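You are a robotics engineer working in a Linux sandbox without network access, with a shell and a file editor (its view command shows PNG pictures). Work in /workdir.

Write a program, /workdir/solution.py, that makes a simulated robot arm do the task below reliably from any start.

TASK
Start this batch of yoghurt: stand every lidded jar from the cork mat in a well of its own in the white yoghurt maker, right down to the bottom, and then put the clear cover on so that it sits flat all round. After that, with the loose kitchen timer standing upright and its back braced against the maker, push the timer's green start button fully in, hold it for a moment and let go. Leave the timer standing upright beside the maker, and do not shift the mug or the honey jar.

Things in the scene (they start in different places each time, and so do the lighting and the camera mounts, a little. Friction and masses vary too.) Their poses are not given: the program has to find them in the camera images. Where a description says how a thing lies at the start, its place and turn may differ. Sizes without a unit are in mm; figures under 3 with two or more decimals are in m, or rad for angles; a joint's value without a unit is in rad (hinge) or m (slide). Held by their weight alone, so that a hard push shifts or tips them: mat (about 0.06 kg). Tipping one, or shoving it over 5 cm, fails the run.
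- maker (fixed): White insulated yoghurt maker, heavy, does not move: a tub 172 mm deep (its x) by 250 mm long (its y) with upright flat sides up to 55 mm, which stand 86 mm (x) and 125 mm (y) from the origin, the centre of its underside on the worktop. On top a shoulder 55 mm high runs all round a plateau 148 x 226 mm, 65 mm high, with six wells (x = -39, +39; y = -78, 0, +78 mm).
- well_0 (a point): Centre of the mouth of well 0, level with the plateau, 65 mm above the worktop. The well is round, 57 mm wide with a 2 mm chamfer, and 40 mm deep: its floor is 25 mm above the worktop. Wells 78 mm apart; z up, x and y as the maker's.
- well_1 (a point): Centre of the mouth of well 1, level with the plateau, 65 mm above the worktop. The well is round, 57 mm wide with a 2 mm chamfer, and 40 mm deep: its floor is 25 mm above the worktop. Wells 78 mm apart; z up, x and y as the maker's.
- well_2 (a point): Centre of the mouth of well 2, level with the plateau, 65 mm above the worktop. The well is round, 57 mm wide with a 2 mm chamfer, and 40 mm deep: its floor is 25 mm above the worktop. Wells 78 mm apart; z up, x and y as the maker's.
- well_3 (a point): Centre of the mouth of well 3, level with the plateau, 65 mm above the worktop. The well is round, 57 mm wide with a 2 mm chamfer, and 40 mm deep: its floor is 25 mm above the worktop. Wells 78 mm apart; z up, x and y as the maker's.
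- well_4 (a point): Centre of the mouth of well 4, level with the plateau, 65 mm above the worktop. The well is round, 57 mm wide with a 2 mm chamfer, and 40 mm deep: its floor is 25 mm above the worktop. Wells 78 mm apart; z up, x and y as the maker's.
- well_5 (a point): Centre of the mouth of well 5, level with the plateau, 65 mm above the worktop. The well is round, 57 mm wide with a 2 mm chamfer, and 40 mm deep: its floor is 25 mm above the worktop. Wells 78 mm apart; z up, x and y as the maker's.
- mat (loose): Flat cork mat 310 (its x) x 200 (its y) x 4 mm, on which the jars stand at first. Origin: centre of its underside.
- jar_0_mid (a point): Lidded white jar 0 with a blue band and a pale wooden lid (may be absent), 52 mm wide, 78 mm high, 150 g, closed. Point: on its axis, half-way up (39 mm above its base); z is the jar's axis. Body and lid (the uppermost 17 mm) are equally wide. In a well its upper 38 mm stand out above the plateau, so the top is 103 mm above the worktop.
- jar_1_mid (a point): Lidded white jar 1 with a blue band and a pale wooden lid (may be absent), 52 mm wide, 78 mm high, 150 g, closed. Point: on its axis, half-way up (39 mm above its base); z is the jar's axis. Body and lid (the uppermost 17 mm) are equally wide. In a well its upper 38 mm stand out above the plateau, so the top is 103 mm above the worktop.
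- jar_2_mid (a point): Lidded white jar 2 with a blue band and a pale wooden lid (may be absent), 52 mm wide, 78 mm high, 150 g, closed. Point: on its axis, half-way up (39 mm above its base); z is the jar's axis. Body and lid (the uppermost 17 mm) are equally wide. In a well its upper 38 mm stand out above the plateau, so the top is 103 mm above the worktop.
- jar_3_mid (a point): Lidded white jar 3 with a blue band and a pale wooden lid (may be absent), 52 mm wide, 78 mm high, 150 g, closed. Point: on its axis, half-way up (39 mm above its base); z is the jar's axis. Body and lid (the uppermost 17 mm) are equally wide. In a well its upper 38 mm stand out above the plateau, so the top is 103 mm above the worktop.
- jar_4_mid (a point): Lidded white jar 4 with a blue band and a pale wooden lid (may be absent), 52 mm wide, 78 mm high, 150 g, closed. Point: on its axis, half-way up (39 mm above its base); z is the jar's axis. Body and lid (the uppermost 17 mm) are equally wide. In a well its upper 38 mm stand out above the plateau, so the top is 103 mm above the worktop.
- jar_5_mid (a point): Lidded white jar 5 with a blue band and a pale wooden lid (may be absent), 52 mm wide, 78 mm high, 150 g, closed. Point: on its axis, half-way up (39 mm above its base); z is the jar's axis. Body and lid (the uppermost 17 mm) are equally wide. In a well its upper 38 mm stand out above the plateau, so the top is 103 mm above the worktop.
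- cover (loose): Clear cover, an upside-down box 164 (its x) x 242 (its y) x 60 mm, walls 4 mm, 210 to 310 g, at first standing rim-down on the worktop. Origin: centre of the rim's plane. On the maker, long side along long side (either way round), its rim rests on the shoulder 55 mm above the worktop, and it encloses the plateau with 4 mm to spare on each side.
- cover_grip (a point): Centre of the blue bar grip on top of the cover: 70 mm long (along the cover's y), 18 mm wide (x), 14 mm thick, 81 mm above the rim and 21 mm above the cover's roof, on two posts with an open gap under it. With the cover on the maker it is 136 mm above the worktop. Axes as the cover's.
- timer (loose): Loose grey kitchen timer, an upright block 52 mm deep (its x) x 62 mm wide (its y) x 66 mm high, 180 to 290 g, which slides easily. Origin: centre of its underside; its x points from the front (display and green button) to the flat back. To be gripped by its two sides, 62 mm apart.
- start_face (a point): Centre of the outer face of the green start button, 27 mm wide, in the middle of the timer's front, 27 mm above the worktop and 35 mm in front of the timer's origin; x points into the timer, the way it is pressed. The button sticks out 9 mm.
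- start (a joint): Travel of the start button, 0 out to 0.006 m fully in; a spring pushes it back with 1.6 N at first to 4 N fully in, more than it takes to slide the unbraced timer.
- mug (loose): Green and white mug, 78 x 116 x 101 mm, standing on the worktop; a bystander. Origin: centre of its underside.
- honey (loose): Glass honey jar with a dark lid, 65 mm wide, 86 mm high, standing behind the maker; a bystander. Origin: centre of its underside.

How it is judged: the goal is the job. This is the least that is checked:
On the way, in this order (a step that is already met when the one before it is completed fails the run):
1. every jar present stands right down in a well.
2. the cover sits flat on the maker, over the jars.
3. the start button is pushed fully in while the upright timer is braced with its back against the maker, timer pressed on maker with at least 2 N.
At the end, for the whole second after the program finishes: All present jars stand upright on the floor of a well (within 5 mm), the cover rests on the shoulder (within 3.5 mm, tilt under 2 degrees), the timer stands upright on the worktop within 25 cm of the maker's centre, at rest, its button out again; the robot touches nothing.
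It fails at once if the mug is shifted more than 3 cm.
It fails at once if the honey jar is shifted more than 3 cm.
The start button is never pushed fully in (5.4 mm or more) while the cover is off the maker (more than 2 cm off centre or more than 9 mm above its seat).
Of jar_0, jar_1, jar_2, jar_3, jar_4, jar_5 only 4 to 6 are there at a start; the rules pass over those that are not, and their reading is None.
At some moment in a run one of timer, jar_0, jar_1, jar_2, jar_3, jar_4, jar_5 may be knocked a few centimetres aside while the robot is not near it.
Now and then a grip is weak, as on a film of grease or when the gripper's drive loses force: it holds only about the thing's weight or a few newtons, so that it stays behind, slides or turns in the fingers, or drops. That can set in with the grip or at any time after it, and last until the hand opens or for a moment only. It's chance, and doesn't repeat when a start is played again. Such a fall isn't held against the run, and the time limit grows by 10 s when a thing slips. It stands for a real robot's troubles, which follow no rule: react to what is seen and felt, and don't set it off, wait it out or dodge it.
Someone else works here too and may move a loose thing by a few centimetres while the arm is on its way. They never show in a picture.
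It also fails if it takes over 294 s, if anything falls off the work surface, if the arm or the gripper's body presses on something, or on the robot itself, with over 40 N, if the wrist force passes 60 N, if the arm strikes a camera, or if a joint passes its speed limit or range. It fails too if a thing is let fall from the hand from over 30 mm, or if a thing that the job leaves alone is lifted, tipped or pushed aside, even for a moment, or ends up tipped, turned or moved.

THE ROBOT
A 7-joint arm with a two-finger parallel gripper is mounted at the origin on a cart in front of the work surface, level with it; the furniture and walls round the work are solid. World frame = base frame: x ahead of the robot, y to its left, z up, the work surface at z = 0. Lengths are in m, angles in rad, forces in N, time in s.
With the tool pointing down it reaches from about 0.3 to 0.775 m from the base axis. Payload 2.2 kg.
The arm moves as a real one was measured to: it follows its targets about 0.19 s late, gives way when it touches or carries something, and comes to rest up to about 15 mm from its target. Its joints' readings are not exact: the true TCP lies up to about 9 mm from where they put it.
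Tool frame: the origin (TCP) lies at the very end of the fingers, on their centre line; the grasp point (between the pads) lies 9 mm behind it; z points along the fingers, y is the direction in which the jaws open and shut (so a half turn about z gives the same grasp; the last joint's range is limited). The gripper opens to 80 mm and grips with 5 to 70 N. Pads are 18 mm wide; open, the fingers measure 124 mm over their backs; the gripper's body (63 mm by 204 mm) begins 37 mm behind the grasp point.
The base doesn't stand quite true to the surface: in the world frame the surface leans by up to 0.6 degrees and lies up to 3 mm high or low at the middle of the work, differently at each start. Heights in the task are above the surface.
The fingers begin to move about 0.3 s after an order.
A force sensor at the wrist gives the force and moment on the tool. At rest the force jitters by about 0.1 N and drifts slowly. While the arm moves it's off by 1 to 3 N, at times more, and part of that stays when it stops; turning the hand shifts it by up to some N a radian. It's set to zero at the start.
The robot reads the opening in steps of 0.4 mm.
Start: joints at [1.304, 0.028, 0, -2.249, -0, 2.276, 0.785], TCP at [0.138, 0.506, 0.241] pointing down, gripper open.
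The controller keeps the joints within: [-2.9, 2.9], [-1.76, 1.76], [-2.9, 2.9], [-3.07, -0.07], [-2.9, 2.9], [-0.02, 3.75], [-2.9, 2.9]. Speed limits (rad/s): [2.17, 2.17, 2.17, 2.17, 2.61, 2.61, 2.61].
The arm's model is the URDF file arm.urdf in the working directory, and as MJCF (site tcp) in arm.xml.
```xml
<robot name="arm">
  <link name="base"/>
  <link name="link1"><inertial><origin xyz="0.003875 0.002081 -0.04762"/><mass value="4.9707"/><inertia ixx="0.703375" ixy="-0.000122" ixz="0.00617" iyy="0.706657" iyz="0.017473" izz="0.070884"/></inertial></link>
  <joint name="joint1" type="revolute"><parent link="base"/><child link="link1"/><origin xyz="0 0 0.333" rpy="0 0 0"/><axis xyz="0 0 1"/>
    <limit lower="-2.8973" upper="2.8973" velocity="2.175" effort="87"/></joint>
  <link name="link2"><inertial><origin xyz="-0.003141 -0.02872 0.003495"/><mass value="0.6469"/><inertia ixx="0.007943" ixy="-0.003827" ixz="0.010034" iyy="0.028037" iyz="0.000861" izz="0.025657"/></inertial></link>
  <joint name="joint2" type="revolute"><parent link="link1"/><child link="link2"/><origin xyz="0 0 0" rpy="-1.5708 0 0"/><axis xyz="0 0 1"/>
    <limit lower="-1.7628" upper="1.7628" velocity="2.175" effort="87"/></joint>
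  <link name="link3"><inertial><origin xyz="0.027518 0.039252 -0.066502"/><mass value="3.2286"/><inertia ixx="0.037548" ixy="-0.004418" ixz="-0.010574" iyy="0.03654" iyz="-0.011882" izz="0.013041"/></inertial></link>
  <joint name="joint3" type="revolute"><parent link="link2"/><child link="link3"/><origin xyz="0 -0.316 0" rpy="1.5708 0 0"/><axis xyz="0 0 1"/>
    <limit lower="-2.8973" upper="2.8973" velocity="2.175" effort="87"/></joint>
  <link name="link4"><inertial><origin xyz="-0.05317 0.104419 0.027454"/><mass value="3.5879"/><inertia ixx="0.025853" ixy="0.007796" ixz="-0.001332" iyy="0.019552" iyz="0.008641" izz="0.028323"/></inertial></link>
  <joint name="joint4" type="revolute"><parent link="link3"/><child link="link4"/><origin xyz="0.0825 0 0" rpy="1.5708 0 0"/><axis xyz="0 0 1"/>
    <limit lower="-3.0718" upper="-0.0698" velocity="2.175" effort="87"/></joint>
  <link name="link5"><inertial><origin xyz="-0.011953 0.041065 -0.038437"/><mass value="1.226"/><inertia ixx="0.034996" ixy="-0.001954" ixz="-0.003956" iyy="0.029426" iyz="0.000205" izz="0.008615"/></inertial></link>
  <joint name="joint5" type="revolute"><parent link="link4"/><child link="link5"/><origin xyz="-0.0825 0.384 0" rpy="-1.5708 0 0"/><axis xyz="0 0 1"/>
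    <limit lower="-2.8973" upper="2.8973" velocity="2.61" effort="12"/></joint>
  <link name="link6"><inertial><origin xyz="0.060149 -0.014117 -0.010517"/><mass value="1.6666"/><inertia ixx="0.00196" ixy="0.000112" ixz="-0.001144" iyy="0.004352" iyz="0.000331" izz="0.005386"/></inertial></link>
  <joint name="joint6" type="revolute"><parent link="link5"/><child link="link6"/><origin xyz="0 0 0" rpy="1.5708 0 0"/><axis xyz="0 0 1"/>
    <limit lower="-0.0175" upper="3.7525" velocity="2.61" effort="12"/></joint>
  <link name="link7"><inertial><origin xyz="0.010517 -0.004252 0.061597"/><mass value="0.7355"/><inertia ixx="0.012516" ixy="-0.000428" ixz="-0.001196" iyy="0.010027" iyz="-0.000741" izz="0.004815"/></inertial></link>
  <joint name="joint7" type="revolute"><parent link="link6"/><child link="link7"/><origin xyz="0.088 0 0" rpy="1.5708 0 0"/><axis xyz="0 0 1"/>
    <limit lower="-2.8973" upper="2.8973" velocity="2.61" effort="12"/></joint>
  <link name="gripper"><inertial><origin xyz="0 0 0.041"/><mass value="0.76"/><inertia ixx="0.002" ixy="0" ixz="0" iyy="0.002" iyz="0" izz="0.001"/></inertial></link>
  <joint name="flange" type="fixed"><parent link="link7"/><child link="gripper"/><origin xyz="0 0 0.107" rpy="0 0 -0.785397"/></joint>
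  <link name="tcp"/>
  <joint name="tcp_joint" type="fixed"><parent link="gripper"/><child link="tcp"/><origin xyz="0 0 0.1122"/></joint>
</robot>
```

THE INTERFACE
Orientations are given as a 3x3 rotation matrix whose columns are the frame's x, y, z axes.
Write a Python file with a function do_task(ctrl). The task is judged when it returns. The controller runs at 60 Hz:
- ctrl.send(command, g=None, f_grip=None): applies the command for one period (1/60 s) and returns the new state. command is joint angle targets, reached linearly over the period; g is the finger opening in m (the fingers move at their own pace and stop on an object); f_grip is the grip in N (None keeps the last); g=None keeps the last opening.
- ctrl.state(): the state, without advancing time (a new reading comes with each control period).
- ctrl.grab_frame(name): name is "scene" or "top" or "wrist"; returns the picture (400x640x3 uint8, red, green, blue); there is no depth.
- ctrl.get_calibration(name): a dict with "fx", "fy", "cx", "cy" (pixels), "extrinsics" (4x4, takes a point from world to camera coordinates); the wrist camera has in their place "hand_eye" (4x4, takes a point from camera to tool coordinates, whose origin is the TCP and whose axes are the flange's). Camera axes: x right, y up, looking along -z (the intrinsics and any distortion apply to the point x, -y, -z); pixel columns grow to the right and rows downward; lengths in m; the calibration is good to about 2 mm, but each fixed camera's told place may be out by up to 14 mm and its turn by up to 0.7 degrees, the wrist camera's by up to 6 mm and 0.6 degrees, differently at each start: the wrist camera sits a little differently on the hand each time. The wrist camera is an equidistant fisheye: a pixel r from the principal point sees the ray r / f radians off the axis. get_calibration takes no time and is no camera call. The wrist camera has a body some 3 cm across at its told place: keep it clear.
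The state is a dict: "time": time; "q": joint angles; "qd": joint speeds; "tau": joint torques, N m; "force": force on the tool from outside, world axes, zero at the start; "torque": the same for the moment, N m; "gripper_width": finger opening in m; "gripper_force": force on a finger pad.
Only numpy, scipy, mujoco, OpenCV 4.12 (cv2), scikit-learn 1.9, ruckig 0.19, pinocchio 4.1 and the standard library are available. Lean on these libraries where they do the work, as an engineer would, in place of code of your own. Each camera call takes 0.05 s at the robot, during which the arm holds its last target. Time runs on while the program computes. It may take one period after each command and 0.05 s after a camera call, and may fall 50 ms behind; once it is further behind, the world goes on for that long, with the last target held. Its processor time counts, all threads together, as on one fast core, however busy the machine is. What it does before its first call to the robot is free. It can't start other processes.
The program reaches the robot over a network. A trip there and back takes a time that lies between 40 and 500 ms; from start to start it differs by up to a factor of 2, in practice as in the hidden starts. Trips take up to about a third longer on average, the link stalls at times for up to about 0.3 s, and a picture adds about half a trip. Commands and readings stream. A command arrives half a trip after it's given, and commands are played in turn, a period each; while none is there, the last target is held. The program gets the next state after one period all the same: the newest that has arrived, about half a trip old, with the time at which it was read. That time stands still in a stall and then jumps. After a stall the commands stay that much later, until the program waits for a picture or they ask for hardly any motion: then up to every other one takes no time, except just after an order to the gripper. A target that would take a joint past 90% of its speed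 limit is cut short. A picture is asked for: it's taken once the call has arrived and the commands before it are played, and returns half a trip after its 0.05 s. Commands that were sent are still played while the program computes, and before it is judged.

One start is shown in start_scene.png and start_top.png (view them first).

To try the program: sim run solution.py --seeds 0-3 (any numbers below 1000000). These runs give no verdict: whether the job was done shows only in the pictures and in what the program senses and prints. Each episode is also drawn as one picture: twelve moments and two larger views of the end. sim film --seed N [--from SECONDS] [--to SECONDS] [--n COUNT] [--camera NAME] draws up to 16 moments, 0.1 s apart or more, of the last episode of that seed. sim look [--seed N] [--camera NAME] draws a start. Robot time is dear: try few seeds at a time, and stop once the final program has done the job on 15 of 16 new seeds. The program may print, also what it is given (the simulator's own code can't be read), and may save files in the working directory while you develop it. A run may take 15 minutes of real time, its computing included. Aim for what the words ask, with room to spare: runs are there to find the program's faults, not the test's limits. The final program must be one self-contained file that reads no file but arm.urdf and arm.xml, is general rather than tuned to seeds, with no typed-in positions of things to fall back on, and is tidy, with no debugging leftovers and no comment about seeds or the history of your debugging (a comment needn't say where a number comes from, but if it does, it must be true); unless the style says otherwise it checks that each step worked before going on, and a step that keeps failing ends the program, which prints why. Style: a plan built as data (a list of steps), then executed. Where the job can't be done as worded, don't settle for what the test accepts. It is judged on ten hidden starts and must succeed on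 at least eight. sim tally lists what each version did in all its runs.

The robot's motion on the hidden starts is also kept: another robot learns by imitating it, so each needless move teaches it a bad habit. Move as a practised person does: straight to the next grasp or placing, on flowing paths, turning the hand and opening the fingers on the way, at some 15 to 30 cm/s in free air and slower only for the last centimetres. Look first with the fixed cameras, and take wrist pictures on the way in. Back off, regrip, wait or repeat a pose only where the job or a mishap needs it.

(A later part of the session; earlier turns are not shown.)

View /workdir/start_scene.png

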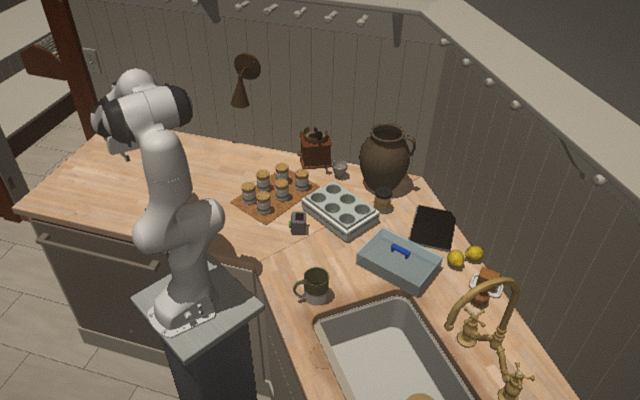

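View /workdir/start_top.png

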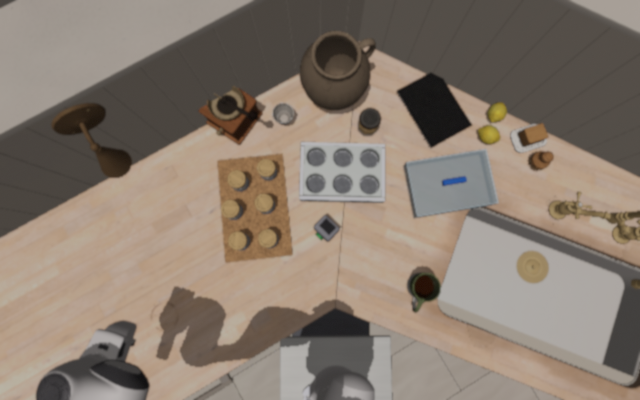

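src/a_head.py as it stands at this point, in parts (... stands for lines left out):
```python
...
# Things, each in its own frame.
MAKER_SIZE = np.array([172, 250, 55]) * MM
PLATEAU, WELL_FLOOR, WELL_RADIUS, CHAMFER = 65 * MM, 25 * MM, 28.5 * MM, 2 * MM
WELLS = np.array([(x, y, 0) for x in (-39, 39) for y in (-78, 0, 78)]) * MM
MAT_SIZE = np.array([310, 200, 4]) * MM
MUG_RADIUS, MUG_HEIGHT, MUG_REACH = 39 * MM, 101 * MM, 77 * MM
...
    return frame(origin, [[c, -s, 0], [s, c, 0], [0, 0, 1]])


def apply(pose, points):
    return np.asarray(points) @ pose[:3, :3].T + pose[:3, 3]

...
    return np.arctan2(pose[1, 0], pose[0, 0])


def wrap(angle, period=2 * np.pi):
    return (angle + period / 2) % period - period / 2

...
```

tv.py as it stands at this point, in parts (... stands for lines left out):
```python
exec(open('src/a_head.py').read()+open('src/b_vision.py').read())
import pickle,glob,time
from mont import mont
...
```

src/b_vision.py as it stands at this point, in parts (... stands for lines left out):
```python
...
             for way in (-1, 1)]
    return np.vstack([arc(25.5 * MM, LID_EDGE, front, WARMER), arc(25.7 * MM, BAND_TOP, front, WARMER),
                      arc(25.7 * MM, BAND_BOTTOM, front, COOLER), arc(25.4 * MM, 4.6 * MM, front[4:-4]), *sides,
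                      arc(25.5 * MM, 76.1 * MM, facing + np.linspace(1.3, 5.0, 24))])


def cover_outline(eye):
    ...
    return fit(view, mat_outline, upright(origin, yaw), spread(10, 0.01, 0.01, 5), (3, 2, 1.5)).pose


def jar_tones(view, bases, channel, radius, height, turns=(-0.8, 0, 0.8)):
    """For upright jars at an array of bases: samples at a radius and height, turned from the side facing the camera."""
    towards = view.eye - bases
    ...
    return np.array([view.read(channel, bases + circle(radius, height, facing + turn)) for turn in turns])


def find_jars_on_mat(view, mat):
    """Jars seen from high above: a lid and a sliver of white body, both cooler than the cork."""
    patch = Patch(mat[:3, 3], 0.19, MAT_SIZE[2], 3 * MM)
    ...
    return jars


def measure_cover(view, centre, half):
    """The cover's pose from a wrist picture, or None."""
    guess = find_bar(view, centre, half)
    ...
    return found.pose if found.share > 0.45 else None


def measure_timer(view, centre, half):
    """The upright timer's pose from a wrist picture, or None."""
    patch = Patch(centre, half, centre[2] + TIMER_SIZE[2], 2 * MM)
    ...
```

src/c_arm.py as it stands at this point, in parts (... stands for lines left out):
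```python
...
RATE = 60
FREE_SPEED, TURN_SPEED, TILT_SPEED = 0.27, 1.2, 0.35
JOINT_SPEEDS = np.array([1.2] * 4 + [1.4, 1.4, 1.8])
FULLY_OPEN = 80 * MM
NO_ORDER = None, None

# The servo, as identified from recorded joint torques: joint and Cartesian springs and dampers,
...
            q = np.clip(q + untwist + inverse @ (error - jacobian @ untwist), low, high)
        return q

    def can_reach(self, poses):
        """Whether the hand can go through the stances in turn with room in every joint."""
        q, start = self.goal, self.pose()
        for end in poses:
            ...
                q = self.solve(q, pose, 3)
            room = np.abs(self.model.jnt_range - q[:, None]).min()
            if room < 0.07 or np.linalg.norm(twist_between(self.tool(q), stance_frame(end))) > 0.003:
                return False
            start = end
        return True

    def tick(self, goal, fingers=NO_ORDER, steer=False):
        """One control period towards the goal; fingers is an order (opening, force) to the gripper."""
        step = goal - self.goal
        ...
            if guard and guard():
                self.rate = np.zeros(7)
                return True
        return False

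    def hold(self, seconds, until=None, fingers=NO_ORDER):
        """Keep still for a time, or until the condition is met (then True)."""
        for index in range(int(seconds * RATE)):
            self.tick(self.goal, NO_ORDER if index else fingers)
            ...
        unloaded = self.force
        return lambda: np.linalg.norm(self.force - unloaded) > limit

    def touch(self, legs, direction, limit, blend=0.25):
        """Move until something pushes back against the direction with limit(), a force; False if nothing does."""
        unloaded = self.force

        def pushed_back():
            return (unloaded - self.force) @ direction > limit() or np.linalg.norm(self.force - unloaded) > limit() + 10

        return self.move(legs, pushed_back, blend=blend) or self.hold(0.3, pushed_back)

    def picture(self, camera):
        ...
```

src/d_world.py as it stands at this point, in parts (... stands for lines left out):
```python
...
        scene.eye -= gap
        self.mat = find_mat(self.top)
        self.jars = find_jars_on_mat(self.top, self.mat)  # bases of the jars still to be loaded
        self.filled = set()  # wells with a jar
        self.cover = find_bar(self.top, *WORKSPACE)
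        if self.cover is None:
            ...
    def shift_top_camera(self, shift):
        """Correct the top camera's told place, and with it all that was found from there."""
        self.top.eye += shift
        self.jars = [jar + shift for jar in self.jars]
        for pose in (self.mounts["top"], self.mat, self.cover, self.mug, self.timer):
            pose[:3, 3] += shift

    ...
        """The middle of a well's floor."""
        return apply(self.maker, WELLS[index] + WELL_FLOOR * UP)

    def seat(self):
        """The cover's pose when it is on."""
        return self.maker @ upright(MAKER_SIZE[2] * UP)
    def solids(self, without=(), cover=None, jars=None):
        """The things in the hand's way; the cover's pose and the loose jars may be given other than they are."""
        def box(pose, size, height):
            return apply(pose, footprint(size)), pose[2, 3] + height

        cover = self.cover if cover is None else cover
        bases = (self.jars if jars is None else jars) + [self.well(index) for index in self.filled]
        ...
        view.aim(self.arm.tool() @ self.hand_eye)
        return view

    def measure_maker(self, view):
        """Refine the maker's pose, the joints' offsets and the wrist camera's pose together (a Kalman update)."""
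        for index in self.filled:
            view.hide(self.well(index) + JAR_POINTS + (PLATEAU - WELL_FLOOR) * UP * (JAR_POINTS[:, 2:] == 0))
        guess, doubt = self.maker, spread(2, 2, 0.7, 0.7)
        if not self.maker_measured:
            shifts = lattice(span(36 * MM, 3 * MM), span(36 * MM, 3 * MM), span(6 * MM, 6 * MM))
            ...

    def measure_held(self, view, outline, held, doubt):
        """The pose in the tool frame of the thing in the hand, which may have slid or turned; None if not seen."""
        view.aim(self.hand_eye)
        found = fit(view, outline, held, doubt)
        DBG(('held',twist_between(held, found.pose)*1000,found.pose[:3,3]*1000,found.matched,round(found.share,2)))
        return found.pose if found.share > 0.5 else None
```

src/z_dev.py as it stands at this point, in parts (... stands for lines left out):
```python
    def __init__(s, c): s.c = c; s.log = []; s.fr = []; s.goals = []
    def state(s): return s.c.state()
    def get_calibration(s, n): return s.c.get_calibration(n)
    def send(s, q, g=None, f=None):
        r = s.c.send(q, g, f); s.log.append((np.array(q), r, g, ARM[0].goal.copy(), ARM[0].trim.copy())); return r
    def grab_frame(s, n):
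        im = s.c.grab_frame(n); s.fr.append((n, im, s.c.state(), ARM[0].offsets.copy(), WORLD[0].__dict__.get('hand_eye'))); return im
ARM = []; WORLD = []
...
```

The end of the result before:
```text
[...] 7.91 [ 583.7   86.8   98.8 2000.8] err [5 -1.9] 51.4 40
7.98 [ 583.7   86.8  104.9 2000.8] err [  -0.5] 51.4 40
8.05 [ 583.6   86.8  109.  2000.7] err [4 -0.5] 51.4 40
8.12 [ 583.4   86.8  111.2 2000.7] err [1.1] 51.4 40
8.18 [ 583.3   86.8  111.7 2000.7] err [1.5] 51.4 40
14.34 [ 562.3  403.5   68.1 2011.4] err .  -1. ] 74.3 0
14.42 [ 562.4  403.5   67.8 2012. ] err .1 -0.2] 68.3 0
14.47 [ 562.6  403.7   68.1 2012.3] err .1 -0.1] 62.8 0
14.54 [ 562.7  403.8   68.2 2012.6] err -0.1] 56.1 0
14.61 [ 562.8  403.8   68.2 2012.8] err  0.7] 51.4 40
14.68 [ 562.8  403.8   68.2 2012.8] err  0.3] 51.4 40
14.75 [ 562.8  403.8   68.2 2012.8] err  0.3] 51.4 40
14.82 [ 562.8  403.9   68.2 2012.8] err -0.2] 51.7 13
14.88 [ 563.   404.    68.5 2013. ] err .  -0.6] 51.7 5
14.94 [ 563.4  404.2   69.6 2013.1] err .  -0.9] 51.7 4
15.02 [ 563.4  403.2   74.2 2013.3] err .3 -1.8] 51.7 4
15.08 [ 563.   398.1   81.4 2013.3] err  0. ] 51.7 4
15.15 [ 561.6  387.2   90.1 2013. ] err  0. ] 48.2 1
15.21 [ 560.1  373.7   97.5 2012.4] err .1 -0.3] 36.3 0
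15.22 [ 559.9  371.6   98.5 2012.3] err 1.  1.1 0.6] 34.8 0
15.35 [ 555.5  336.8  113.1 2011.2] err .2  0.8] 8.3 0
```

```bash
cd /workdir && cp -r src src_v3 && python - <<'E'
from ed import *
rep('a_head.py',
'''def apply(pose, points):''','''def swung(pose, pivot, turn):
    """The pose turned by a rotation vector about a point."""
    rotation = Rotation.from_rotvec(turn).as_matrix()
    return frame(pivot - rotation @ pivot, rotation) @ pose


def apply(pose, points):''',
'''def wrap(angle''','''def leaning(pose):
    """The angle of a thing's z axis from the vertical."""
    return np.arccos(np.clip(pose[2, 2], -1, 1))


def wrap(angle''')
rep('b_vision.py',
'''                      arc(25.5 * MM, 76.1 * MM, facing + np.linspace(1.3, 5.0, 24))])
''','''                      arc(25.5 * MM, 76.1 * MM, facing + np.linspace(1.3, 5.0, 24) if eye[2] > JAR_HEIGHT else front)])


def lid_outline(eye):
    edges = jar_outline(eye)
    return edges[edges[:, 2] > LID_EDGE - MM]
''')
between('b_vision.py','def jar_tones','def find_jars_on_mat','''def jar_tones(view, bases, channel, radius, height, turns=(-0.8, 0, 0.8), axis=UP):
    """For jars at an array of bases: samples at a radius and height, turned from the side facing the camera."""
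    sideways = np.cross(axis, view.eye - bases)
    sideways /= np.linalg.norm(sideways, axis=-1, keepdims=True) + 1e-12
    facing = np.cross(sideways, axis)
    return np.array([view.read(channel, bases + height * axis + radius * (np.cos(turn) * facing + np.sin(turn) * sideways))
                     for turn in turns])


''')
between('b_vision.py','def measure_cover','def measure_timer','''def holds_jar(view, floor):
    """Whether a wrist picture shows a jar standing on a well's floor."""
    warmth = partial(jar_tones, view, floor[None, None], view.warm)
    contrast = warmth(17 * MM, JAR_HEIGHT, around(6)).min() - np.median(warmth(JAR_RADIUS + 8 * MM, 40 * MM))
    found = fit(view, lid_outline, upright(floor), spread(2, 2, 0.5, 1), (4, 3, 2, 1.2))
    DBG(('well',floor*1000,round(float(contrast),2),twist_between(upright(floor),found.pose)*1000,found.matched,round(found.share,2)))
    return contrast > 0.08 and found.matched > 25 and found.share > 0.7 and np.linalg.norm(found.pose[:3, 3] - floor) < 5 * MM


def measure_stray_jar(view, centre, half, maker):
    """The pose of a jar that stands, leans or lies round a place, on the worktop or on the maker; or None."""
    bluest, guesses = cv2.erode(view.warm, np.ones((5, 5))), []
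    places = Patch(centre, half, 0, 6 * MM).points
    places[..., 2] = np.where(within(maker, MAKER_SIZE, places, 10 * MM), PLATEAU - 5 * MM, MAT_SIZE[2] / 2)
    for tilt, yaw in [(0, 0), *product((30 * DEG, 60 * DEG), around(10)), *product([90 * DEG], around(20))]:
        rotation = Rotation.from_euler("ZY", [yaw, tilt]).as_matrix()
        axis = rotation[:, 2]
        bases = places + JAR_RADIUS * np.sin(tilt) * UP - JAR_HEIGHT / 2 * axis * [1, 1, 0]
        tones = partial(jar_tones, view, bases, radius=JAR_RADIUS, turns=(-0.7, 0, 0.7), axis=axis)
        body = tones(view.warm, height=46 * MM)
        score = np.minimum(tones(view.warm, height=72 * MM).min(0) - body.max(0),
                           body.min(0) - tones(bluest, height=BAND_BOTTOM + 3 * MM).max(0))
        score *= view.read(view.clear, bases + JAR_HEIGHT / 2 * axis)
        guesses.append((score.max(), frame(bases.reshape(-1, 3)[score.argmax()], rotation)))
    fits = []
    for _, guess in sorted(guesses, key=lambda item: -item[0])[:8]:
        middle = apply(guess, JAR_HEIGHT / 2 * UP)
        turned = [swung(guess, middle, turn * UP) for turn in span(14 * DEG, 7 * DEG)]
        shifts = lattice(span(8 * MM, 2 * MM), span(8 * MM, 2 * MM), [0])
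        shifts = np.vstack([shifts + share * (view.eye - middle) for share in span(0.08, 0.04)])
        fits.append(fit(view, jar_outline, seek(view, jar_outline, turned, shifts)[1], spread(10, 10, 15, 15)))
    found = max(fits, key=lambda item: item.matched)
    DBG(('stray',found.pose[:3,3]*1000,found.pose[:3,2]*100,[(f.matched,round(float(f.share),2)) for f in fits]))
    return found.pose if found.matched > 60 and found.share > 0.65 else None


def measure_cover(view, centre, half):
    """The cover's pose from a wrist picture, or None; it is sought level at first, then askew and at other heights."""
    guess = find_bar(view, centre, half)
    if guess is None:
        return None
    bar = apply(guess, BAR_HEIGHT * UP)
    near = lattice(*[span(6 * MM, 2 * MM)] * 3)

    def refined(pose, tilt):
        turned = [swung(pose, apply(pose, BAR_HEIGHT * UP), turn * UP) for turn in span(4 * DEG, 2 * DEG)]
        return fit(view, cover_outline, seek(view, cover_outline, turned, near, 2.5)[1], spread(5, 5, tilt, 3))

    found = refined(guess, 1.5)
    if found.share < 0.75:
        askew = [swung(guess, bar, turn) for turn in lattice(*[span(24 * DEG, 4 * DEG)] * 2, span(4 * DEG, 4 * DEG))]
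        shifts = span(0.45, 0.015)[:, None] * (view.eye - bar)
        found = max(found, refined(seek(view, cover_outline, askew, shifts, 4)[1], 5), key=lambda item: item.share)
    DBG(('cover',found.pose[:3,3]*1000,Rotation.from_matrix(found.pose[:3,:3]).as_rotvec()/DEG,found.matched,round(found.share,2)))
    return found.pose if found.share > 0.5 else None


''')
rep('c_arm.py',
'''    def can_reach(self, poses):
        """Whether the hand can go through the stances in turn with room in every joint."""''',
'''    def can_reach(self, poses, terrain):
        """Whether the hand can go through the stances in turn with room in every joint and under the wrist."""''',
'''                return False
            start = end''','''                return False
            wrist = self.data.body("link6").xpos
            if wrist[2] < 1.5 * WRIST_RADIUS or terrain.overrun(wrist[None], WRIST_RADIUS) > 0:
                return False
            start = end''',
'FULLY_OPEN = 80 * MM\n','FULLY_OPEN, PAD_SETBACK, WRIST_RADIUS = 80 * MM, 9 * MM, 60 * MM\n')
rep('d_world.py',
'''        self.filled = set()''','''        self.surveyed = list(self.jars)
        self.filled = set()''',
'''        self.jars = [jar + shift for jar in self.jars]
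''','''        for jar in self.surveyed:
            jar += shift
''',
'''    def seat(self):''','''    def free_wells(self):
        return [well for well in range(len(WELLS)) if well not in self.filled]

    def unaccounted_jars(self):
        return len(self.surveyed) - len(self.jars) - len(self.filled)

    def seat(self):''',
'''            return apply(pose, footprint(size)), pose[2, 3] + height
''','''            top = apply(pose, footprint(size) + height * UP)
            return np.vstack([apply(pose, footprint(size)), top]), top[:, 2].max()
''',
'''        for index in self.filled:
            view.hide(self.well(index) + JAR_POINTS + (PLATEAU - WELL_FLOOR) * UP * (JAR_POINTS[:, 2:] == 0))
''','''        self.hide_jars(view)
''',
'''    def measure_maker(self, view):''','''    def hide_jars(self, view):
        for base in self.jars:
            view.hide(base + JAR_POINTS)
        for index in self.filled:
            view.hide(self.well(index) + JAR_POINTS + (PLATEAU - WELL_FLOOR) * UP * (JAR_POINTS[:, 2:] == 0))

    def measure_maker(self, view):''',
'''        DBG(('held',''','''        if found.share < 0.8:
            turned = [swung(held, -PAD_SETBACK * UP, [0, turn, 0]) for turn in span(36 * DEG, 3 * DEG)]
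            slides = lattice(span(10 * MM, 2 * MM), [0], 8 * MM + span(14 * MM, 2 * MM))
            slid = fit(view, outline, seek(view, outline, turned, slides, 3)[1], 2 * doubt)
            found = slid if slid.matched > 1.1 * found.matched else found
        DBG(('held',''',
'''        view.aim(self.hand_eye)
        found = fit(view, outline, held, doubt)''','''        view.aim(self.hand_eye)
        found = fit(view, outline, held, doubt)''')

# ---- job
rep('e_job.py',
'''class Job:''','''class Slip(Setback):
    """The thing in the hand was lost, or put back because the grip was weak."""

    def __init__(self, reason, pose):
        super().__init__(reason)
        self.pose = pose  # where it was last held


class Job:''',
'''        self.held_width = 0.0
''','''        self.held_width = 0.0
        self.gripped_at = None  # the stance in which it was gripped
''')
between('e_job.py','    def route(self','    # ---- jars','''    def route(self, goal, points, terrain, lift=0.0):
        """Legs to a stance: straight or bowed towards the robot, no higher than the things on the way ask for."""
        start = self.arm.pose()
        if distance(start[:3], goal[:3]) < 25 * MM and abs(start[3] - goal[3]) < 0.3 and start[2] > goal[2] - 10 * MM:
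            return [(goal, FREE_SPEED / 2)]
        share = np.linspace(0, 1, 17)[:, None]
        inward = -np.r_[(start + goal)[:2] / np.linalg.norm((start + goal)[:2]), np.zeros(4)]
        ends = [apply(stance_frame(pose), points) for pose in (start, goal)]
        tolerated = max(map(self.world.clutter_under, ends)) + 3
        routes = []
        for bow in (0, 0.04, 0.08):
            poses = start + share * (goal - start) + bow * (1 - np.abs(2 * share - 1)) * inward
            clouds = [apply(stance_frame(pose), points) for pose in poses]
            heights = poses[:, 2] + np.maximum(0, [terrain.overrun(cloud, TRAVEL_MARGIN) for cloud in clouds])
            heights[0] = max(heights[0], start[2] + lift)
            clutter = max(0, max(map(self.world.clutter_under, clouds)) - tolerated)
            routes.append((heights.max() + 0.5 * bow + 0.02 * clutter, poses, heights))
            if not clutter and heights.max() < heights[[0, -1]].max() + 30 * MM:
                break
        _, poses, heights = min(routes, key=lambda route: route[0])
        corners = upper_hull(heights)
        poses[:, 2] = np.interp(np.arange(len(poses)), corners, heights[corners])
        stops = sorted({*corners, len(poses) // 2})
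        return [(poses[index], FREE_SPEED if index else 0.18) for index in stops] + [(goal, 0.15)]

    def travel(self, goal, opening):
        """Take the empty hand to a stance, setting the fingers on the way, once they have risen clear."""
        arm = self.arm
        legs = self.route(goal, self.world.hand_points(max(opening, arm.width)), Terrain(self.world.solids()))
        clear_after = max(0, legs[0][0][2] - arm.pose()[2]) / legs[0][1]
        if arm.move(legs, arm.bump(15), (opening, GRIP_FORCE), clear_after):
            self.back_off()
            raise Setback("the hand ran into something")
        if opening > arm.width + 20 * MM and not arm.hold(1.5, lambda: arm.width > opening - 20 * MM):
            raise Setback("the fingers do not open")

    def carry(self, goal, shape, name):
        """Take the held thing, with these points on its outside, to a stance; a grip weak from the start is given up."""
        arm = self.arm
        points = np.vstack([self.world.hand_points(self.held_width), apply(self.held, shape)])
        legs = self.route(goal, points, Terrain(self.world.solids(without=[name])), 15 * MM)
        bumped = arm.bump(16)

        def weak_at_once():
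            return arm.state["gripper_force"] < GRIP_FORCE / 2 \\
                and np.linalg.norm(arm.tool()[:3, 3] - self.gripped_at[:3]) < 10 * MM

        if arm.move(legs, lambda: self.lost() or bumped() or weak_at_once()):
            if weak_at_once():
                self.put_back(bumped)
            self.check_grip()
            self.back_off()
            raise Setback(f"the {name} ran into something")

    def put_back(self, bumped):
        self.arm.move([(self.gripped_at, 0.1)], lambda: self.lost() or bumped(), blend=0.2)
        pose = stance_frame(self.gripped_at) @ self.held
        self.release(self.held_width + 18 * MM)
        raise Slip("the grip is weak", pose)

    def back_off(self):
        """After an unexpected touch: give way, and go up."""
        back = self.arm.pose(self.arm.state["q"])
        back[:3] += 10 * MM * self.arm.force / np.linalg.norm(self.arm.force)
        self.arm.move([(back, 0.1), (raised(back, HOVER), 0.12)])

    def lost(self):
        return self.arm.width < self.held_width - 6 * MM

    def check_grip(self):
        if self.lost():
            pose = self.held_pose()
            self.held, self.arm.load = None, 0.0
            raise Slip("it slipped from the fingers", pose)

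    def grasp(self, pose, opening, thing, width, weight):
        """Come down on a thing from above it and close the fingers, open this far, on it."""
        arm = self.arm
        above = np.r_[pose[:2], (pose[2] + 2 * arm.pose()[2]) / 3, pose[3:]]
        if arm.move([(above, 0.12), (pose, 0.1)], arm.bump(8), (0.0, GRIP_FORCE), -0.35, blend=0.3):
            arm.hold(0.1, fingers=(opening, None))
            self.back_off()
            raise Setback("the fingers came down on something")
        widths = deque(maxlen=5)

        def closed():
            widths.extend([arm.width] * arm.fresh)
            return len(widths) == 5 and np.ptp(widths) < 0.9 * MM and arm.state["gripper_force"] > 2

        arm.hold(1.8, closed)
        if abs(arm.width - width) > 4 * MM:
            found = arm.width
            arm.hold(0.6, fingers=(opening, None))
            raise Setback(f"the fingers closed to {found / MM:.0f} mm, not {width / MM:.0f} mm")
        held = np.linalg.inv(arm.tool()) @ thing
        DBG(('grasp',held[:3,3]*1000,arm.width,arm.state['gripper_force'],arm.force))
        axis = held[:3, np.abs(held[1, :3]).argmax()]
        if width != 2 * JAR_RADIUS:  # the pads square a box up
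            held = swung(held, -PAD_SETBACK * UP, np.cross(axis, [0, np.sign(axis[1]), 0]))
        held[1, 3] = 0
        self.held, self.held_width, self.gripped_at, arm.load = held, width, pose, weight

    def release(self, opening):
        self.held, self.arm.load = None, 0.0
        self.arm.ease_off((opening, None))
        if not self.arm.hold(1.8, lambda: self.arm.width > self.held_width + 4 * MM):
            raise Setback("the fingers do not open")

    def held_pose(self):
        return self.arm.tool() @ self.held

    def see_held(self, outline, doubt):
        """Measure how the thing sits in the fingers; returns the picture."""
        view = self.world.wrist_view()
        self.check_grip()
        held = self.world.measure_held(view, outline, self.held, doubt)
        self.held = self.held if held is None else held
        return view

    def lower_onto(self, pose, limit, speed):
        """Lower the held thing until it is borne up, as it should be at this stance; the height above that."""
        start = self.arm.pose()
        over = np.r_[pose[:2], start[2] - 4 * MM, pose[3:]]
        legs = [(over, 0.05), (raised(pose, 5 * MM), speed), (raised(pose, -14 * MM), 0.025)]
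        borne = self.arm.touch(legs, -UP, limit, self.lost)
        DBG(('lower',(self.arm.pose(self.arm.state['q'])-pose)*1000,self.arm.force,borne))
        self.check_grip()
        return self.arm.tool()[2, 3] - pose[2]

    def lift_a_little(self):
        self.arm.move([(raised(self.arm.pose(self.arm.state["q"]), TRAVEL_MARGIN), 0.1)])

''')
rep('c_arm.py','''    def touch(self, legs, direction, limit, blend=0.25):
        """Move until something pushes back against the direction with limit(), a force; False if nothing does."""
        unloaded = self.force

        def pushed_back():
            return (unloaded - self.force) @ direction > limit() or np.linalg.norm(self.force - unloaded) > limit() + 10

        return self.move(legs, pushed_back, blend=blend) or self.hold(0.3, pushed_back)''',
'''    def touch(self, legs, direction, limit, guard=lambda: False):
        """Move until something pushes back against the direction with limit(), a force; False if nothing does."""
        unloaded = self.force

        def stopped():
            push = unloaded - self.force
            return push @ direction > limit() or np.linalg.norm(push) > limit() + 10 or guard()

        return self.move(legs, stopped, blend=0.25) or self.hold(0.3, stopped)''')
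between('e_job.py','    def update_jars','    # ---- cover','''    def update_jars(self, view, centre):
        """Put the jars seen round a place in the stead of the nearest known ones; returns those seen."""
        world = self.world
        seen = [pose[:3, 3] for pose in measure_jars(view, centre, 0.11)]
        seen = [jar for jar in seen if not within(world.maker, MAKER_SIZE, jar) or jar[2] > MAKER_SIZE[2]]
        if seen:
            gaps = np.array([distance(seen, jar) for jar in world.jars])
            rows, columns = linear_sum_assignment(np.minimum(gaps, 0.08) ** 2)
            replaced = {row for row, column in zip(rows, columns) if gaps[row, column] < 0.08}
            world.jars = [jar for row, jar in enumerate(world.jars) if row not in replaced] + seen
        return seen

    def pick_jar(self, well):
        """Grip the jar nearest to a well, any that stands on the maker first."""
        world = self.world
        jar = min(world.jars, key=lambda base: distance(base, world.well(well)) - 5 * base[2] * (base[2] > MAKER_SIZE[2]))
        grip = self.jar_grip(jar, well)
        for _ in range(3):
            self.travel(raised(grip, JAR_GRIP_DEPTH + HOVER), JAR_OPENING)
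            expected = jar
            jar = min(self.update_jars(world.wrist_view(), expected), key=partial(distance, expected), default=None)
            if any(other is expected for other in world.jars):
                world.jars = [other for other in world.jars if other is not expected]
                raise Slip("the jar is not where it stood", upright(expected))
            grip = self.jar_grip(jar, well)
            if distance(jar, expected) < 45 * MM and abs(grip[3] - self.arm.pose()[3]) < 50 * DEG:
                break
        self.grasp(grip, JAR_OPENING, upright(jar), 2 * JAR_RADIUS, JAR_WEIGHT)
        world.jars = [other for other in world.jars if other is not jar]

    def insert_jar(self, well):
        arm, world = self.arm, self.world
        yaws, costs = self.well_yaw_costs(well)
        yaw = yaws[np.argmin(costs + 0.6 * np.abs(yaws - arm.pose()[3]))]
        self.carry(raised(stance_holding(self.held, world.well(well), yaw), WELL_DEPTH + TRAVEL_MARGIN + MM), JAR_POINTS, "jar")
        view = self.see_held(jar_outline, JAR_PLAY)
        view.hide(apply(self.held, JAR_POINTS * [1.05, 1.05, 1]))
        view.aim(arm.tool() @ world.hand_eye)
        world.measure_maker(view)
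        if not world.maker_measured:
            raise Setback("the wells are not seen")
        if self.slant() > MOST_SLANT:
            raise Setback("the jar has turned in the fingers")
        seated = stance_holding(self.held, world.well(well), yaw)

        def limit():
            """Enough to slide down the chamfer; little at the floor."""
            return 16 if arm.tool()[2, 3] > seated[2] + WELL_DEPTH / 2 else 4.5

        if self.lower_onto(seated, limit, 0.055) > 4 * MM:
            self.see_held(jar_outline, JAR_PLAY)  # it may have slid down in the fingers
            if self.held_pose()[2, 3] > world.well(well)[2] + 4 * MM:
                self.lift_a_little()
                raise Setback("the jar caught on the well's rim")
        self.release(WELL_OPENING)
        world.filled.add(well)

    def slant(self):
        """The angle between the held jar and the fingers."""
        return np.pi - leaning(self.held)

    def load_jar(self, well):
        world = self.world
        if well in world.filled or (self.held is None and not world.jars):
            return []
        try:
            if self.held is not None and self.slant() > MOST_SLANT:
                self.stand_jar()
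            if self.held is None:
                self.pick_jar(well)
            self.insert_jar(well)
        except Slip as slip:
            self.report(slip)
            place = slip.pose[:3, 3]
            if self.gripped_at is not None and distance(place, self.gripped_at[:3]) < 30 * MM:
                world.jars.append(np.r_[place[:2], self.gripped_at[2] - JAR_HEIGHT + JAR_GRIP_DEPTH])
                self.gripped_at = None
            return [Step("find_jar", (place,))] * (world.unaccounted_jars() > 0) + [Step("load_jar", (well,))]
        return []

    def find_jar(self, place):
        """Look from higher up for a jar that fell near a place; if it is not upright, pick it up."""
        arm, world = self.arm, self.world
        near = place * [1, 1, 0] * (1 - 0.12 / distance(place, 0 * UP))
        for centre in (place, near, world.mat[:3, 3], world.maker[:3, 3]):
            yaws, costs = self.yaw_costs(np.r_[centre[:2], SEARCH_HEIGHT], JAR_OPENING, Terrain([]))
            self.travel(stance((*centre[:2], SEARCH_HEIGHT), yaws[np.argmin(costs + np.abs(yaws - arm.pose()[3]))]), JAR_OPENING)
            view = world.wrist_view()
            world.filled |= {well for well in world.free_wells() if holds_jar(view, world.well(well))}
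            if world.unaccounted_jars() <= 0:
                return
            world.hide_jars(view)
            jar = measure_stray_jar(view, view.eye, 0.24, world.maker)
            if jar is not None and leaning(jar) < 8 * DEG:
                return world.jars.append(jar[:3, 3])
            if jar is not None:
                return self.pick_fallen_jar(jar)
        raise Setback("a jar is missing")

    def pick_fallen_jar(self, jar):
        """Grip a lying or leaning jar across its middle, at a slant from which the hand can stand it up."""
        arm, world = self.arm, self.world
        terrain, hand, tilt = Terrain(world.solids()), world.hand_points(FULLY_OPEN), leaning(jar)
        lidward, options = np.arctan2(jar[1, 2], jar[0, 2]), []
        for slant, height, side in product(np.array([0, 15, 35, 45, 55, 65]) * DEG, (46 * MM, 58 * MM), (0, np.pi)):
            middle = apply(jar, height * UP)
            for yaw in yaw_choices(middle, lidward + side, 2 * np.pi):
                grip = stance(middle, yaw, (slant - tilt) * np.cos(side))
                grip[:3] += PAD_SETBACK * stance_frame(grip)[:3, 2]
                cloud = apply(stance_frame(grip), hand)
                room = min(terrain.room(cloud), cloud[:, 2].min())
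                cost = crowding(room) + 0.4 * world.clutter_under(cloud) + 2 * (slant > MOST_SLANT) \\
                    + 2 * (slant ** 2 + grip[4] ** 2) + 0.2 * abs(yaw - arm.pose()[3])
                options += [(cost, grip)] * (room >= 0 and abs(grip[4]) < 60 * DEG)
        grips = (grip for _, grip in sorted(options, key=lambda option: option[0]))
        grip = next((grip for grip in grips if arm.can_reach([raised(grip, 2 * HOVER), grip], terrain)), None)
        if grip is None:
            raise Setback("there is no room for the hand at the fallen jar")
        DBG(('fallen grip',grip*1000))
        self.travel(raised(grip, 2 * HOVER), FULLY_OPEN)
        self.grasp(grip, FULLY_OPEN, jar, 2 * JAR_RADIUS, JAR_WEIGHT)

    def stand_jar(self):
        """Stand a jar that is held at a slant on a free part of the mat, to be gripped afresh."""
        arm, world = self.arm, self.world
        terrain, options = Terrain(world.solids()), []
        points = np.vstack([world.hand_points(FULLY_OPEN), apply(self.held, JAR_POINTS * [1.8, 1.8, 1])])
        for place in apply(world.mat, lattice(span(110 * MM, 55 * MM), span(60 * MM, 60 * MM), [MAT_SIZE[2]])):
            for yaw in yaw_choices(place, 0, 30 * DEG):
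                pose = stance_holding(self.held, place, yaw)
                cloud = apply(stance_frame(pose), points)
                cost = crowding(terrain.room(cloud)) + 0.4 * world.clutter_under(cloud) \\
                    + 0.5 * abs(yaw - arm.pose()[3]) + 3 * distance(place, arm.pose()[:3])
                options.append((cost, pose))
        poses = (pose for _, pose in sorted(options, key=lambda option: option[0]))
        pose = next((pose for pose in poses if arm.can_reach([raised(pose, 2 * HOVER), pose], terrain)), None)
        if pose is None:
            raise Setback("there is no room to stand the jar up")
        place = apply(stance_frame(pose), self.held[:3, 3])
        self.carry(raised(pose, TRAVEL_MARGIN), JAR_POINTS, "jar")
        self.see_held(jar_outline, 2 * JAR_PLAY)
        self.lower_onto(stance_holding(self.held, place, pose[3]), lambda: 4, 0.055)
        world.jars.append(self.held_pose()[:3, 3])
        self.release(JAR_OPENING)

    def check_mat(self):
        """From above the cover, where the arm hides nothing, see that no jar is left; else steps to load it."""
        world = self.world
        self.travel(self.cover_hover(), BAR_OPENING)
        world.jars = find_jars_on_mat(world.fixed_view("top"), world.mat)
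        return jar_steps(world) + [Step("check_mat")] if world.jars else []

''')
between('e_job.py','    def see_cover','    # ---- timer','''    def cover_hover(self):
        return raised(self.cover_grip(), HOVER + 17 * MM)

    def see_cover(self):
        cover = measure_cover(self.world.wrist_view(), self.world.cover[:3, 3], 0.12)
        if cover is None:
            self.world.cover[2, 3] += 20 * MM  # the next look is from higher up
            raise Setback("the cover is not seen")
        self.world.cover = cover

    def cover_is_on(self):
        error = twist_between(self.world.seat(), self.world.cover)
        DBG(('seat',error*1000))
        return np.abs(error[:2]).max() < 8 * MM and error[2] < 3 * MM \\
            and leaning(np.linalg.inv(self.world.maker) @ self.world.cover) < 1.3 * DEG

    def place_cover(self):
        arm, world = self.arm, self.world
        yaw, seat = self.cover_yaw_on(arm.pose()[3]), world.seat()[:3, 3]
        clear = WELL_FLOOR + JAR_HEIGHT + TRAVEL_MARGIN - MAKER_SIZE[2]
        self.carry(raised(stance_holding(self.held, seat, yaw), clear), footprint(COVER_SIZE, 20 * MM), "cover")
        self.see_held(cover_outline, spread(1.5, 1.5, 0.7, 0.5))
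        yaw -= wrap(heading(stance_frame(stance(seat, yaw)) @ self.held) - heading(world.maker), np.pi)
        if self.lower_onto(stance_holding(self.held, seat, yaw), lambda: 7, 0.07) > 12 * MM:
            self.lift_a_little()
            raise Setback("the cover caught on the maker")
        world.cover = world.seat()
        self.release(BAR_OPENING)

    def put_cover_on(self):
        arm, world = self.arm, self.world
        if self.held is None:
            for _ in range(3):
                hover = self.cover_hover()
                if np.abs(hover - arm.pose()).max() > 2 * MM or abs(arm.width - BAR_OPENING) > 5 * MM:
                    self.travel(hover, BAR_OPENING)
                self.see_cover()
                if distance(world.cover[:3, 3], hover[:3]) < 45 * MM:
                    break
            self.covered = self.cover_is_on()
            if self.covered:
                return
            self.grasp(self.cover_grip(), BAR_OPENING, world.cover, BAR_SIZE[0], COVER_WEIGHT)
        try:
            self.place_cover()
        except Slip as slip:
            place = slip.pose[:3, 3]
            over_maker = within(world.maker, MAKER_SIZE + COVER_SIZE, place)
            world.cover = upright((*place[:2], min(place[2], PLATEAU * over_maker)), heading(slip.pose))
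            raise
        arm.move([(raised(arm.pose(), HOVER + 5 * MM), 0.15)])
        self.see_cover()
        self.covered = self.cover_is_on()
        if not self.covered:
            raise Setback("the cover does not sit flat")

''')
rep('e_job.py','if arm.can_reach(poses):','if arm.can_reach(poses, terrain):',
'''        self.grasp(move.grip, world.timer, TIMER_SIZE[1 if move.braces else 0], TIMER_WEIGHT)
        self.held[:3, :3] = self.squared(self.held[:3, :3])
''','''        self.grasp(move.grip, FULLY_OPEN, world.timer, TIMER_SIZE[1 if move.braces else 0], TIMER_WEIGHT)
''',
'''distance(move.grip[:3], hover[:3]) < 25 * MM''','''distance(move.grip[:3], hover[:3]) < 35 * MM''',
'''PRESS_FORCE = 9
''','''PRESS_FORCE = 9
SEARCH_HEIGHT = 0.22
MOST_SLANT = 17 * DEG  # of a jar to the fingers, for it to be put in a well
JAR_PLAY = np.array([2 * MM, MM, 2 * MM, 0.3 * DEG, 0.7 * DEG, 0.1 * DEG])  # how far a held jar is usually out
''',
'''    # ---- getting about and gripping
''','''    def report(self, message):
        print(f"{self.arm.state['time']:.1f} s: {message}")

    # ---- getting about and gripping
''',
'''print(f"{job.arm.state['time']:.1f} s, {step.action}, attempt {attempt}: {setback}")''','''job.report(f"{step.action}, attempt {attempt}: {setback}")''',
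'ATTEMPTS, MOST_STEPS = 5, 30','ATTEMPTS, MOST_STEPS = 5, 40',
'''sorted(set(range(len(WELLS))) - world.filled,
                  key''','''sorted(world.free_wells(), key''')
rep('a_head.py','WELLS = np','WELL_DEPTH = PLATEAU - WELL_FLOOR\nWELLS = np')
rep('d_world.py','(PLATEAU - WELL_FLOOR) * UP','WELL_DEPTH * UP')
between('e_job.py','    def brace_timer','# ---------------------------------------------------------------- the plan','''    def place_timer(self):
        """Bring the held timer to its place, back first up to the maker if it is to be braced, and set it down."""
        arm, world = self.arm, self.world
        target, braces = self.move.target, self.move.braces
        yaw = arm.pose()[3] + wrap(heading(target) - heading(self.held_pose()))

        def holding(gap, height):
            return stance_holding(self.held, apply(target, (-gap, 0, height)), yaw)

        self.carry(holding(25 * MM * braces, 12 * MM), footprint(TIMER_SIZE, 10 * MM), "timer")
        self.see_held(timer_outline, spread(2, 2, 1, 0.5))
        if braces:
            legs = [(holding(6 * MM, 3 * MM), 0.06), (holding(-10 * MM, 3 * MM), 0.025)]
            arm.touch(legs, target[:3, 0], lambda: 3, self.lost)
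        borne = arm.touch([(raised(arm.pose(arm.state["q"]), -25 * MM), 0.025)], -UP, lambda: 4, self.lost)
        self.check_grip()
        if not borne and self.held_pose()[2, 3] > target[2, 3]:
            raise Setback("the timer did not touch the worktop")
        world.timer = self.held_pose()
        world.timer[2, 3] = target[2, 3]
        DBG(('timer down',twist_between(target,world.timer)*1000,arm.force))
        self.release(FULLY_OPEN)

    def brace_timer(self):
        if self.held is None and not self.pick_timer():
            return []
        try:
            self.place_timer()
        except Slip as slip:
            self.world.timer = upright(slip.pose[:3, 3] * [1, 1, 0], heading(slip.pose))
            raise
        return [] if self.move.braces else [Step("brace_timer")]

    def push_stances(self):
        """A function for the stance short of the button, on the line through it that is square to the maker."""
        world, yaw = self.world, self.arm.pose()[3]
        _, along, _ = self.timer_misfit()
        gap, side = self.timer_misfit()[0], np.pi * (np.cos(yaw - heading(world.maker)) < -0.5)
        square = self.before_maker(along, gap)
        square[:2, 3] += (apply(world.timer, BUTTON) - apply(square, BUTTON))[:2]
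        return partial(self.press_stance, square, side, np.pi / 4 + wrap(yaw - np.pi / 4) * (side > 0))

    def press_start(self):
        arm, world = self.arm, self.world
        in_fingers = distance(arm.pose()[:3], world.timer[:3, 3]) < 20 * MM and arm.pose()[2] < TIMER_SIZE[2]
        if not in_fingers:  # a timer that was left alone may have been moved
            self.travel(raised(self.push_stances()(20 * MM), OVERLOOK), 0.0)
            self.see_timer(world.wrist_view())
        gap, along, turn = self.timer_misfit()
        DBG(('press gap',gap*1000,along*1000,turn/DEG))
        if gap > 45 * MM or abs(turn) > 25 * DEG or abs(along) > (MAKER_SIZE[1] - TIMER_SIZE[1]) / 2:
            return [Step("brace_timer"), Step("press_start")]
        short_by, inward = self.push_stances(), world.maker[:3, 0]
        legs = [(raised(short_by(17 * MM), 15 * MM), 0.1)] if in_fingers \\
            else [(raised(short_by(20 * MM), 0.7 * OVERLOOK), 0.15), (raised(short_by(17 * MM), 5 * MM), 0.15)]
        if arm.move(legs, arm.bump(10), (0.0, GRIP_FORCE), 0.3):
            self.back_off()
            raise Setback("the hand ran into something")
        if arm.width > 20 * MM and not arm.hold(1.5, lambda: arm.width < 20 * MM):
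            raise Setback("the fingers do not close")
        unloaded = arm.force
        arm.touch([(short_by(9 * MM), 0.06), (short_by(-gap - 35 * MM), 0.025)], inward, lambda: PRESS_FORCE)
        arm.hold(0.8)
        force = (unloaded - arm.force) @ inward
        braced_button = apply(self.before_maker(along), BUTTON)
        travel = (arm.tool()[:3, 3] - braced_button) @ inward + FINGERTIP
        DBG(('press',force,travel*1000,(arm.pose(arm.state['q'])-short_by(0))*1000))
        world.timer = self.before_maker(along)
        clear = short_by(20 * MM - max(gap, 0))
        arm.move([(clear, 0.08), (raised(clear, OVERLOOK), 0.2)])
        if force < PRESS_FORCE - 3 or abs(travel - BUTTON_TRAVEL) > 4 * MM:
            raise Setback(f"the button went in {travel / MM:.0f} mm under {force:.0f} N")
        return []

    def check_timer(self):
        """See that the timer stands upright against the maker; if it is off it, it was not braced."""
        self.see_timer(self.world.wrist_view())
        gap, _, turn = self.timer_misfit()
        DBG(('final gap',gap*1000,turn/DEG))
        return [Step("press_start"), Step("check_timer")] if gap > 6 * MM or abs(turn) > 6 * DEG else []


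''')
rep('e_job.py','SEARCH_HEIGHT = 0.22\n','OVERLOOK = 0.1  # of the fingertips above the button while the timer is looked at\nSEARCH_HEIGHT = 0.22\n')
rep('z_dev.py','''    def send(s, q, g=None, f=None):
''','''    def send(s, q, g=None, f=None):
        if ARM[0].load and g is None and ARM[0].state['gripper_force'] < 28: f = 70
''')
E
grep -n "body name" arm.xml | head -12; ./go.sh && python t6.py 2>&1 | tail -20
```

```text
4:    <body name="link1" pos="0 0 0.333" euler="0 0 0">
7:      <body name="link2" pos="0 0 0" euler="-1.5708 0 0">
10:        <body name="link3" pos="0 -0.316 0" euler="1.5708 0 0">
13:          <body name="link4" pos="0.0825 0 0" euler="1.5708 0 0">
16:            <body name="link5" pos="-0.0825 0.384 0" euler="-1.5708 0 0">
19:              <body name="link6" pos="0 0 0" euler="1.5708 0 0">
22:                <body name="link7" pos="0.088 0 0" euler="1.5708 0 0">
25:                  <body name="gripper" pos="0 0 0.107" euler="0 0 -0.785397">
late/early 0.015 True 0.015 True
starts/s14.pk 0.26 0.12 -90 ['load_5', 'load_0', 'load_1', 'load_2', 'check', 'put_c', 'brace', 'press', 'check']
late/early 0.0025 True 0.015 True
starts/s18.pk 0.31 0.13 75 ['look_', 'brace', 'load_5', 'load_0', 'load_1', 'load_2', 'check', 'put_c', 'press', 'check']
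late/early 0.015 True 0.015 True
starts/s20.pk 0.32 0.12 14 ['load_5', 'load_0', 'load_1', 'load_2', 'check', 'put_c', 'brace', 'press', 'check']
late/early 0.015 True 0.01 True
starts/s23.pk 0.31 0.12 14 ['load_3', 'load_4', 'load_5', 'load_0', 'load_1', 'load_2', 'check', 'put_c', 'brace', 'press', 'check']
late/early 0.015 True 0.015 True
starts/s24.pk 0.27 0.12 14 ['load_5', 'load_0', 'load_1', 'load_2', 'check', 'put_c', 'brace', 'press', 'check']
late/early -0.005 True 0.015 True
starts/s25.pk 0.29 0.13 45 ['look_', 'brace', 'load_5', 'load_0', 'load_1', 'load_2', 'check', 'put_c', 'press', 'check']
late/early 0.015 True 0.01 True
starts/s27.pk 0.27 0.12 90 ['load_4', 'load_5', 'load_0', 'load_1', 'load_2', 'check', 'put_c', 'brace', 'press', 'check']
late/early 0.015 True 0.015 True
starts/s30.pk 0.32 0.12 -15 ['load_5', 'load_0', 'load_1', 'load_2', 'check', 'put_c', 'brace', 'press', 'check']
late/early 0.015 False 0.015 False
starts/s32.pk 0.3 0.13 105 ['load_4', 'load_5', 'load_0', 'load_1', 'load_2', 'check', 'put_c', 'brace', 'press', 'check']
late/early 0.005 True 0.015 True
starts/s33.pk 0.32 0.12 75 ['look_', 'brace', 'load_4', 'load_5', 'load_0', 'load_1', 'load_2', 'check', 'put_c', 'press', 'check']
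```

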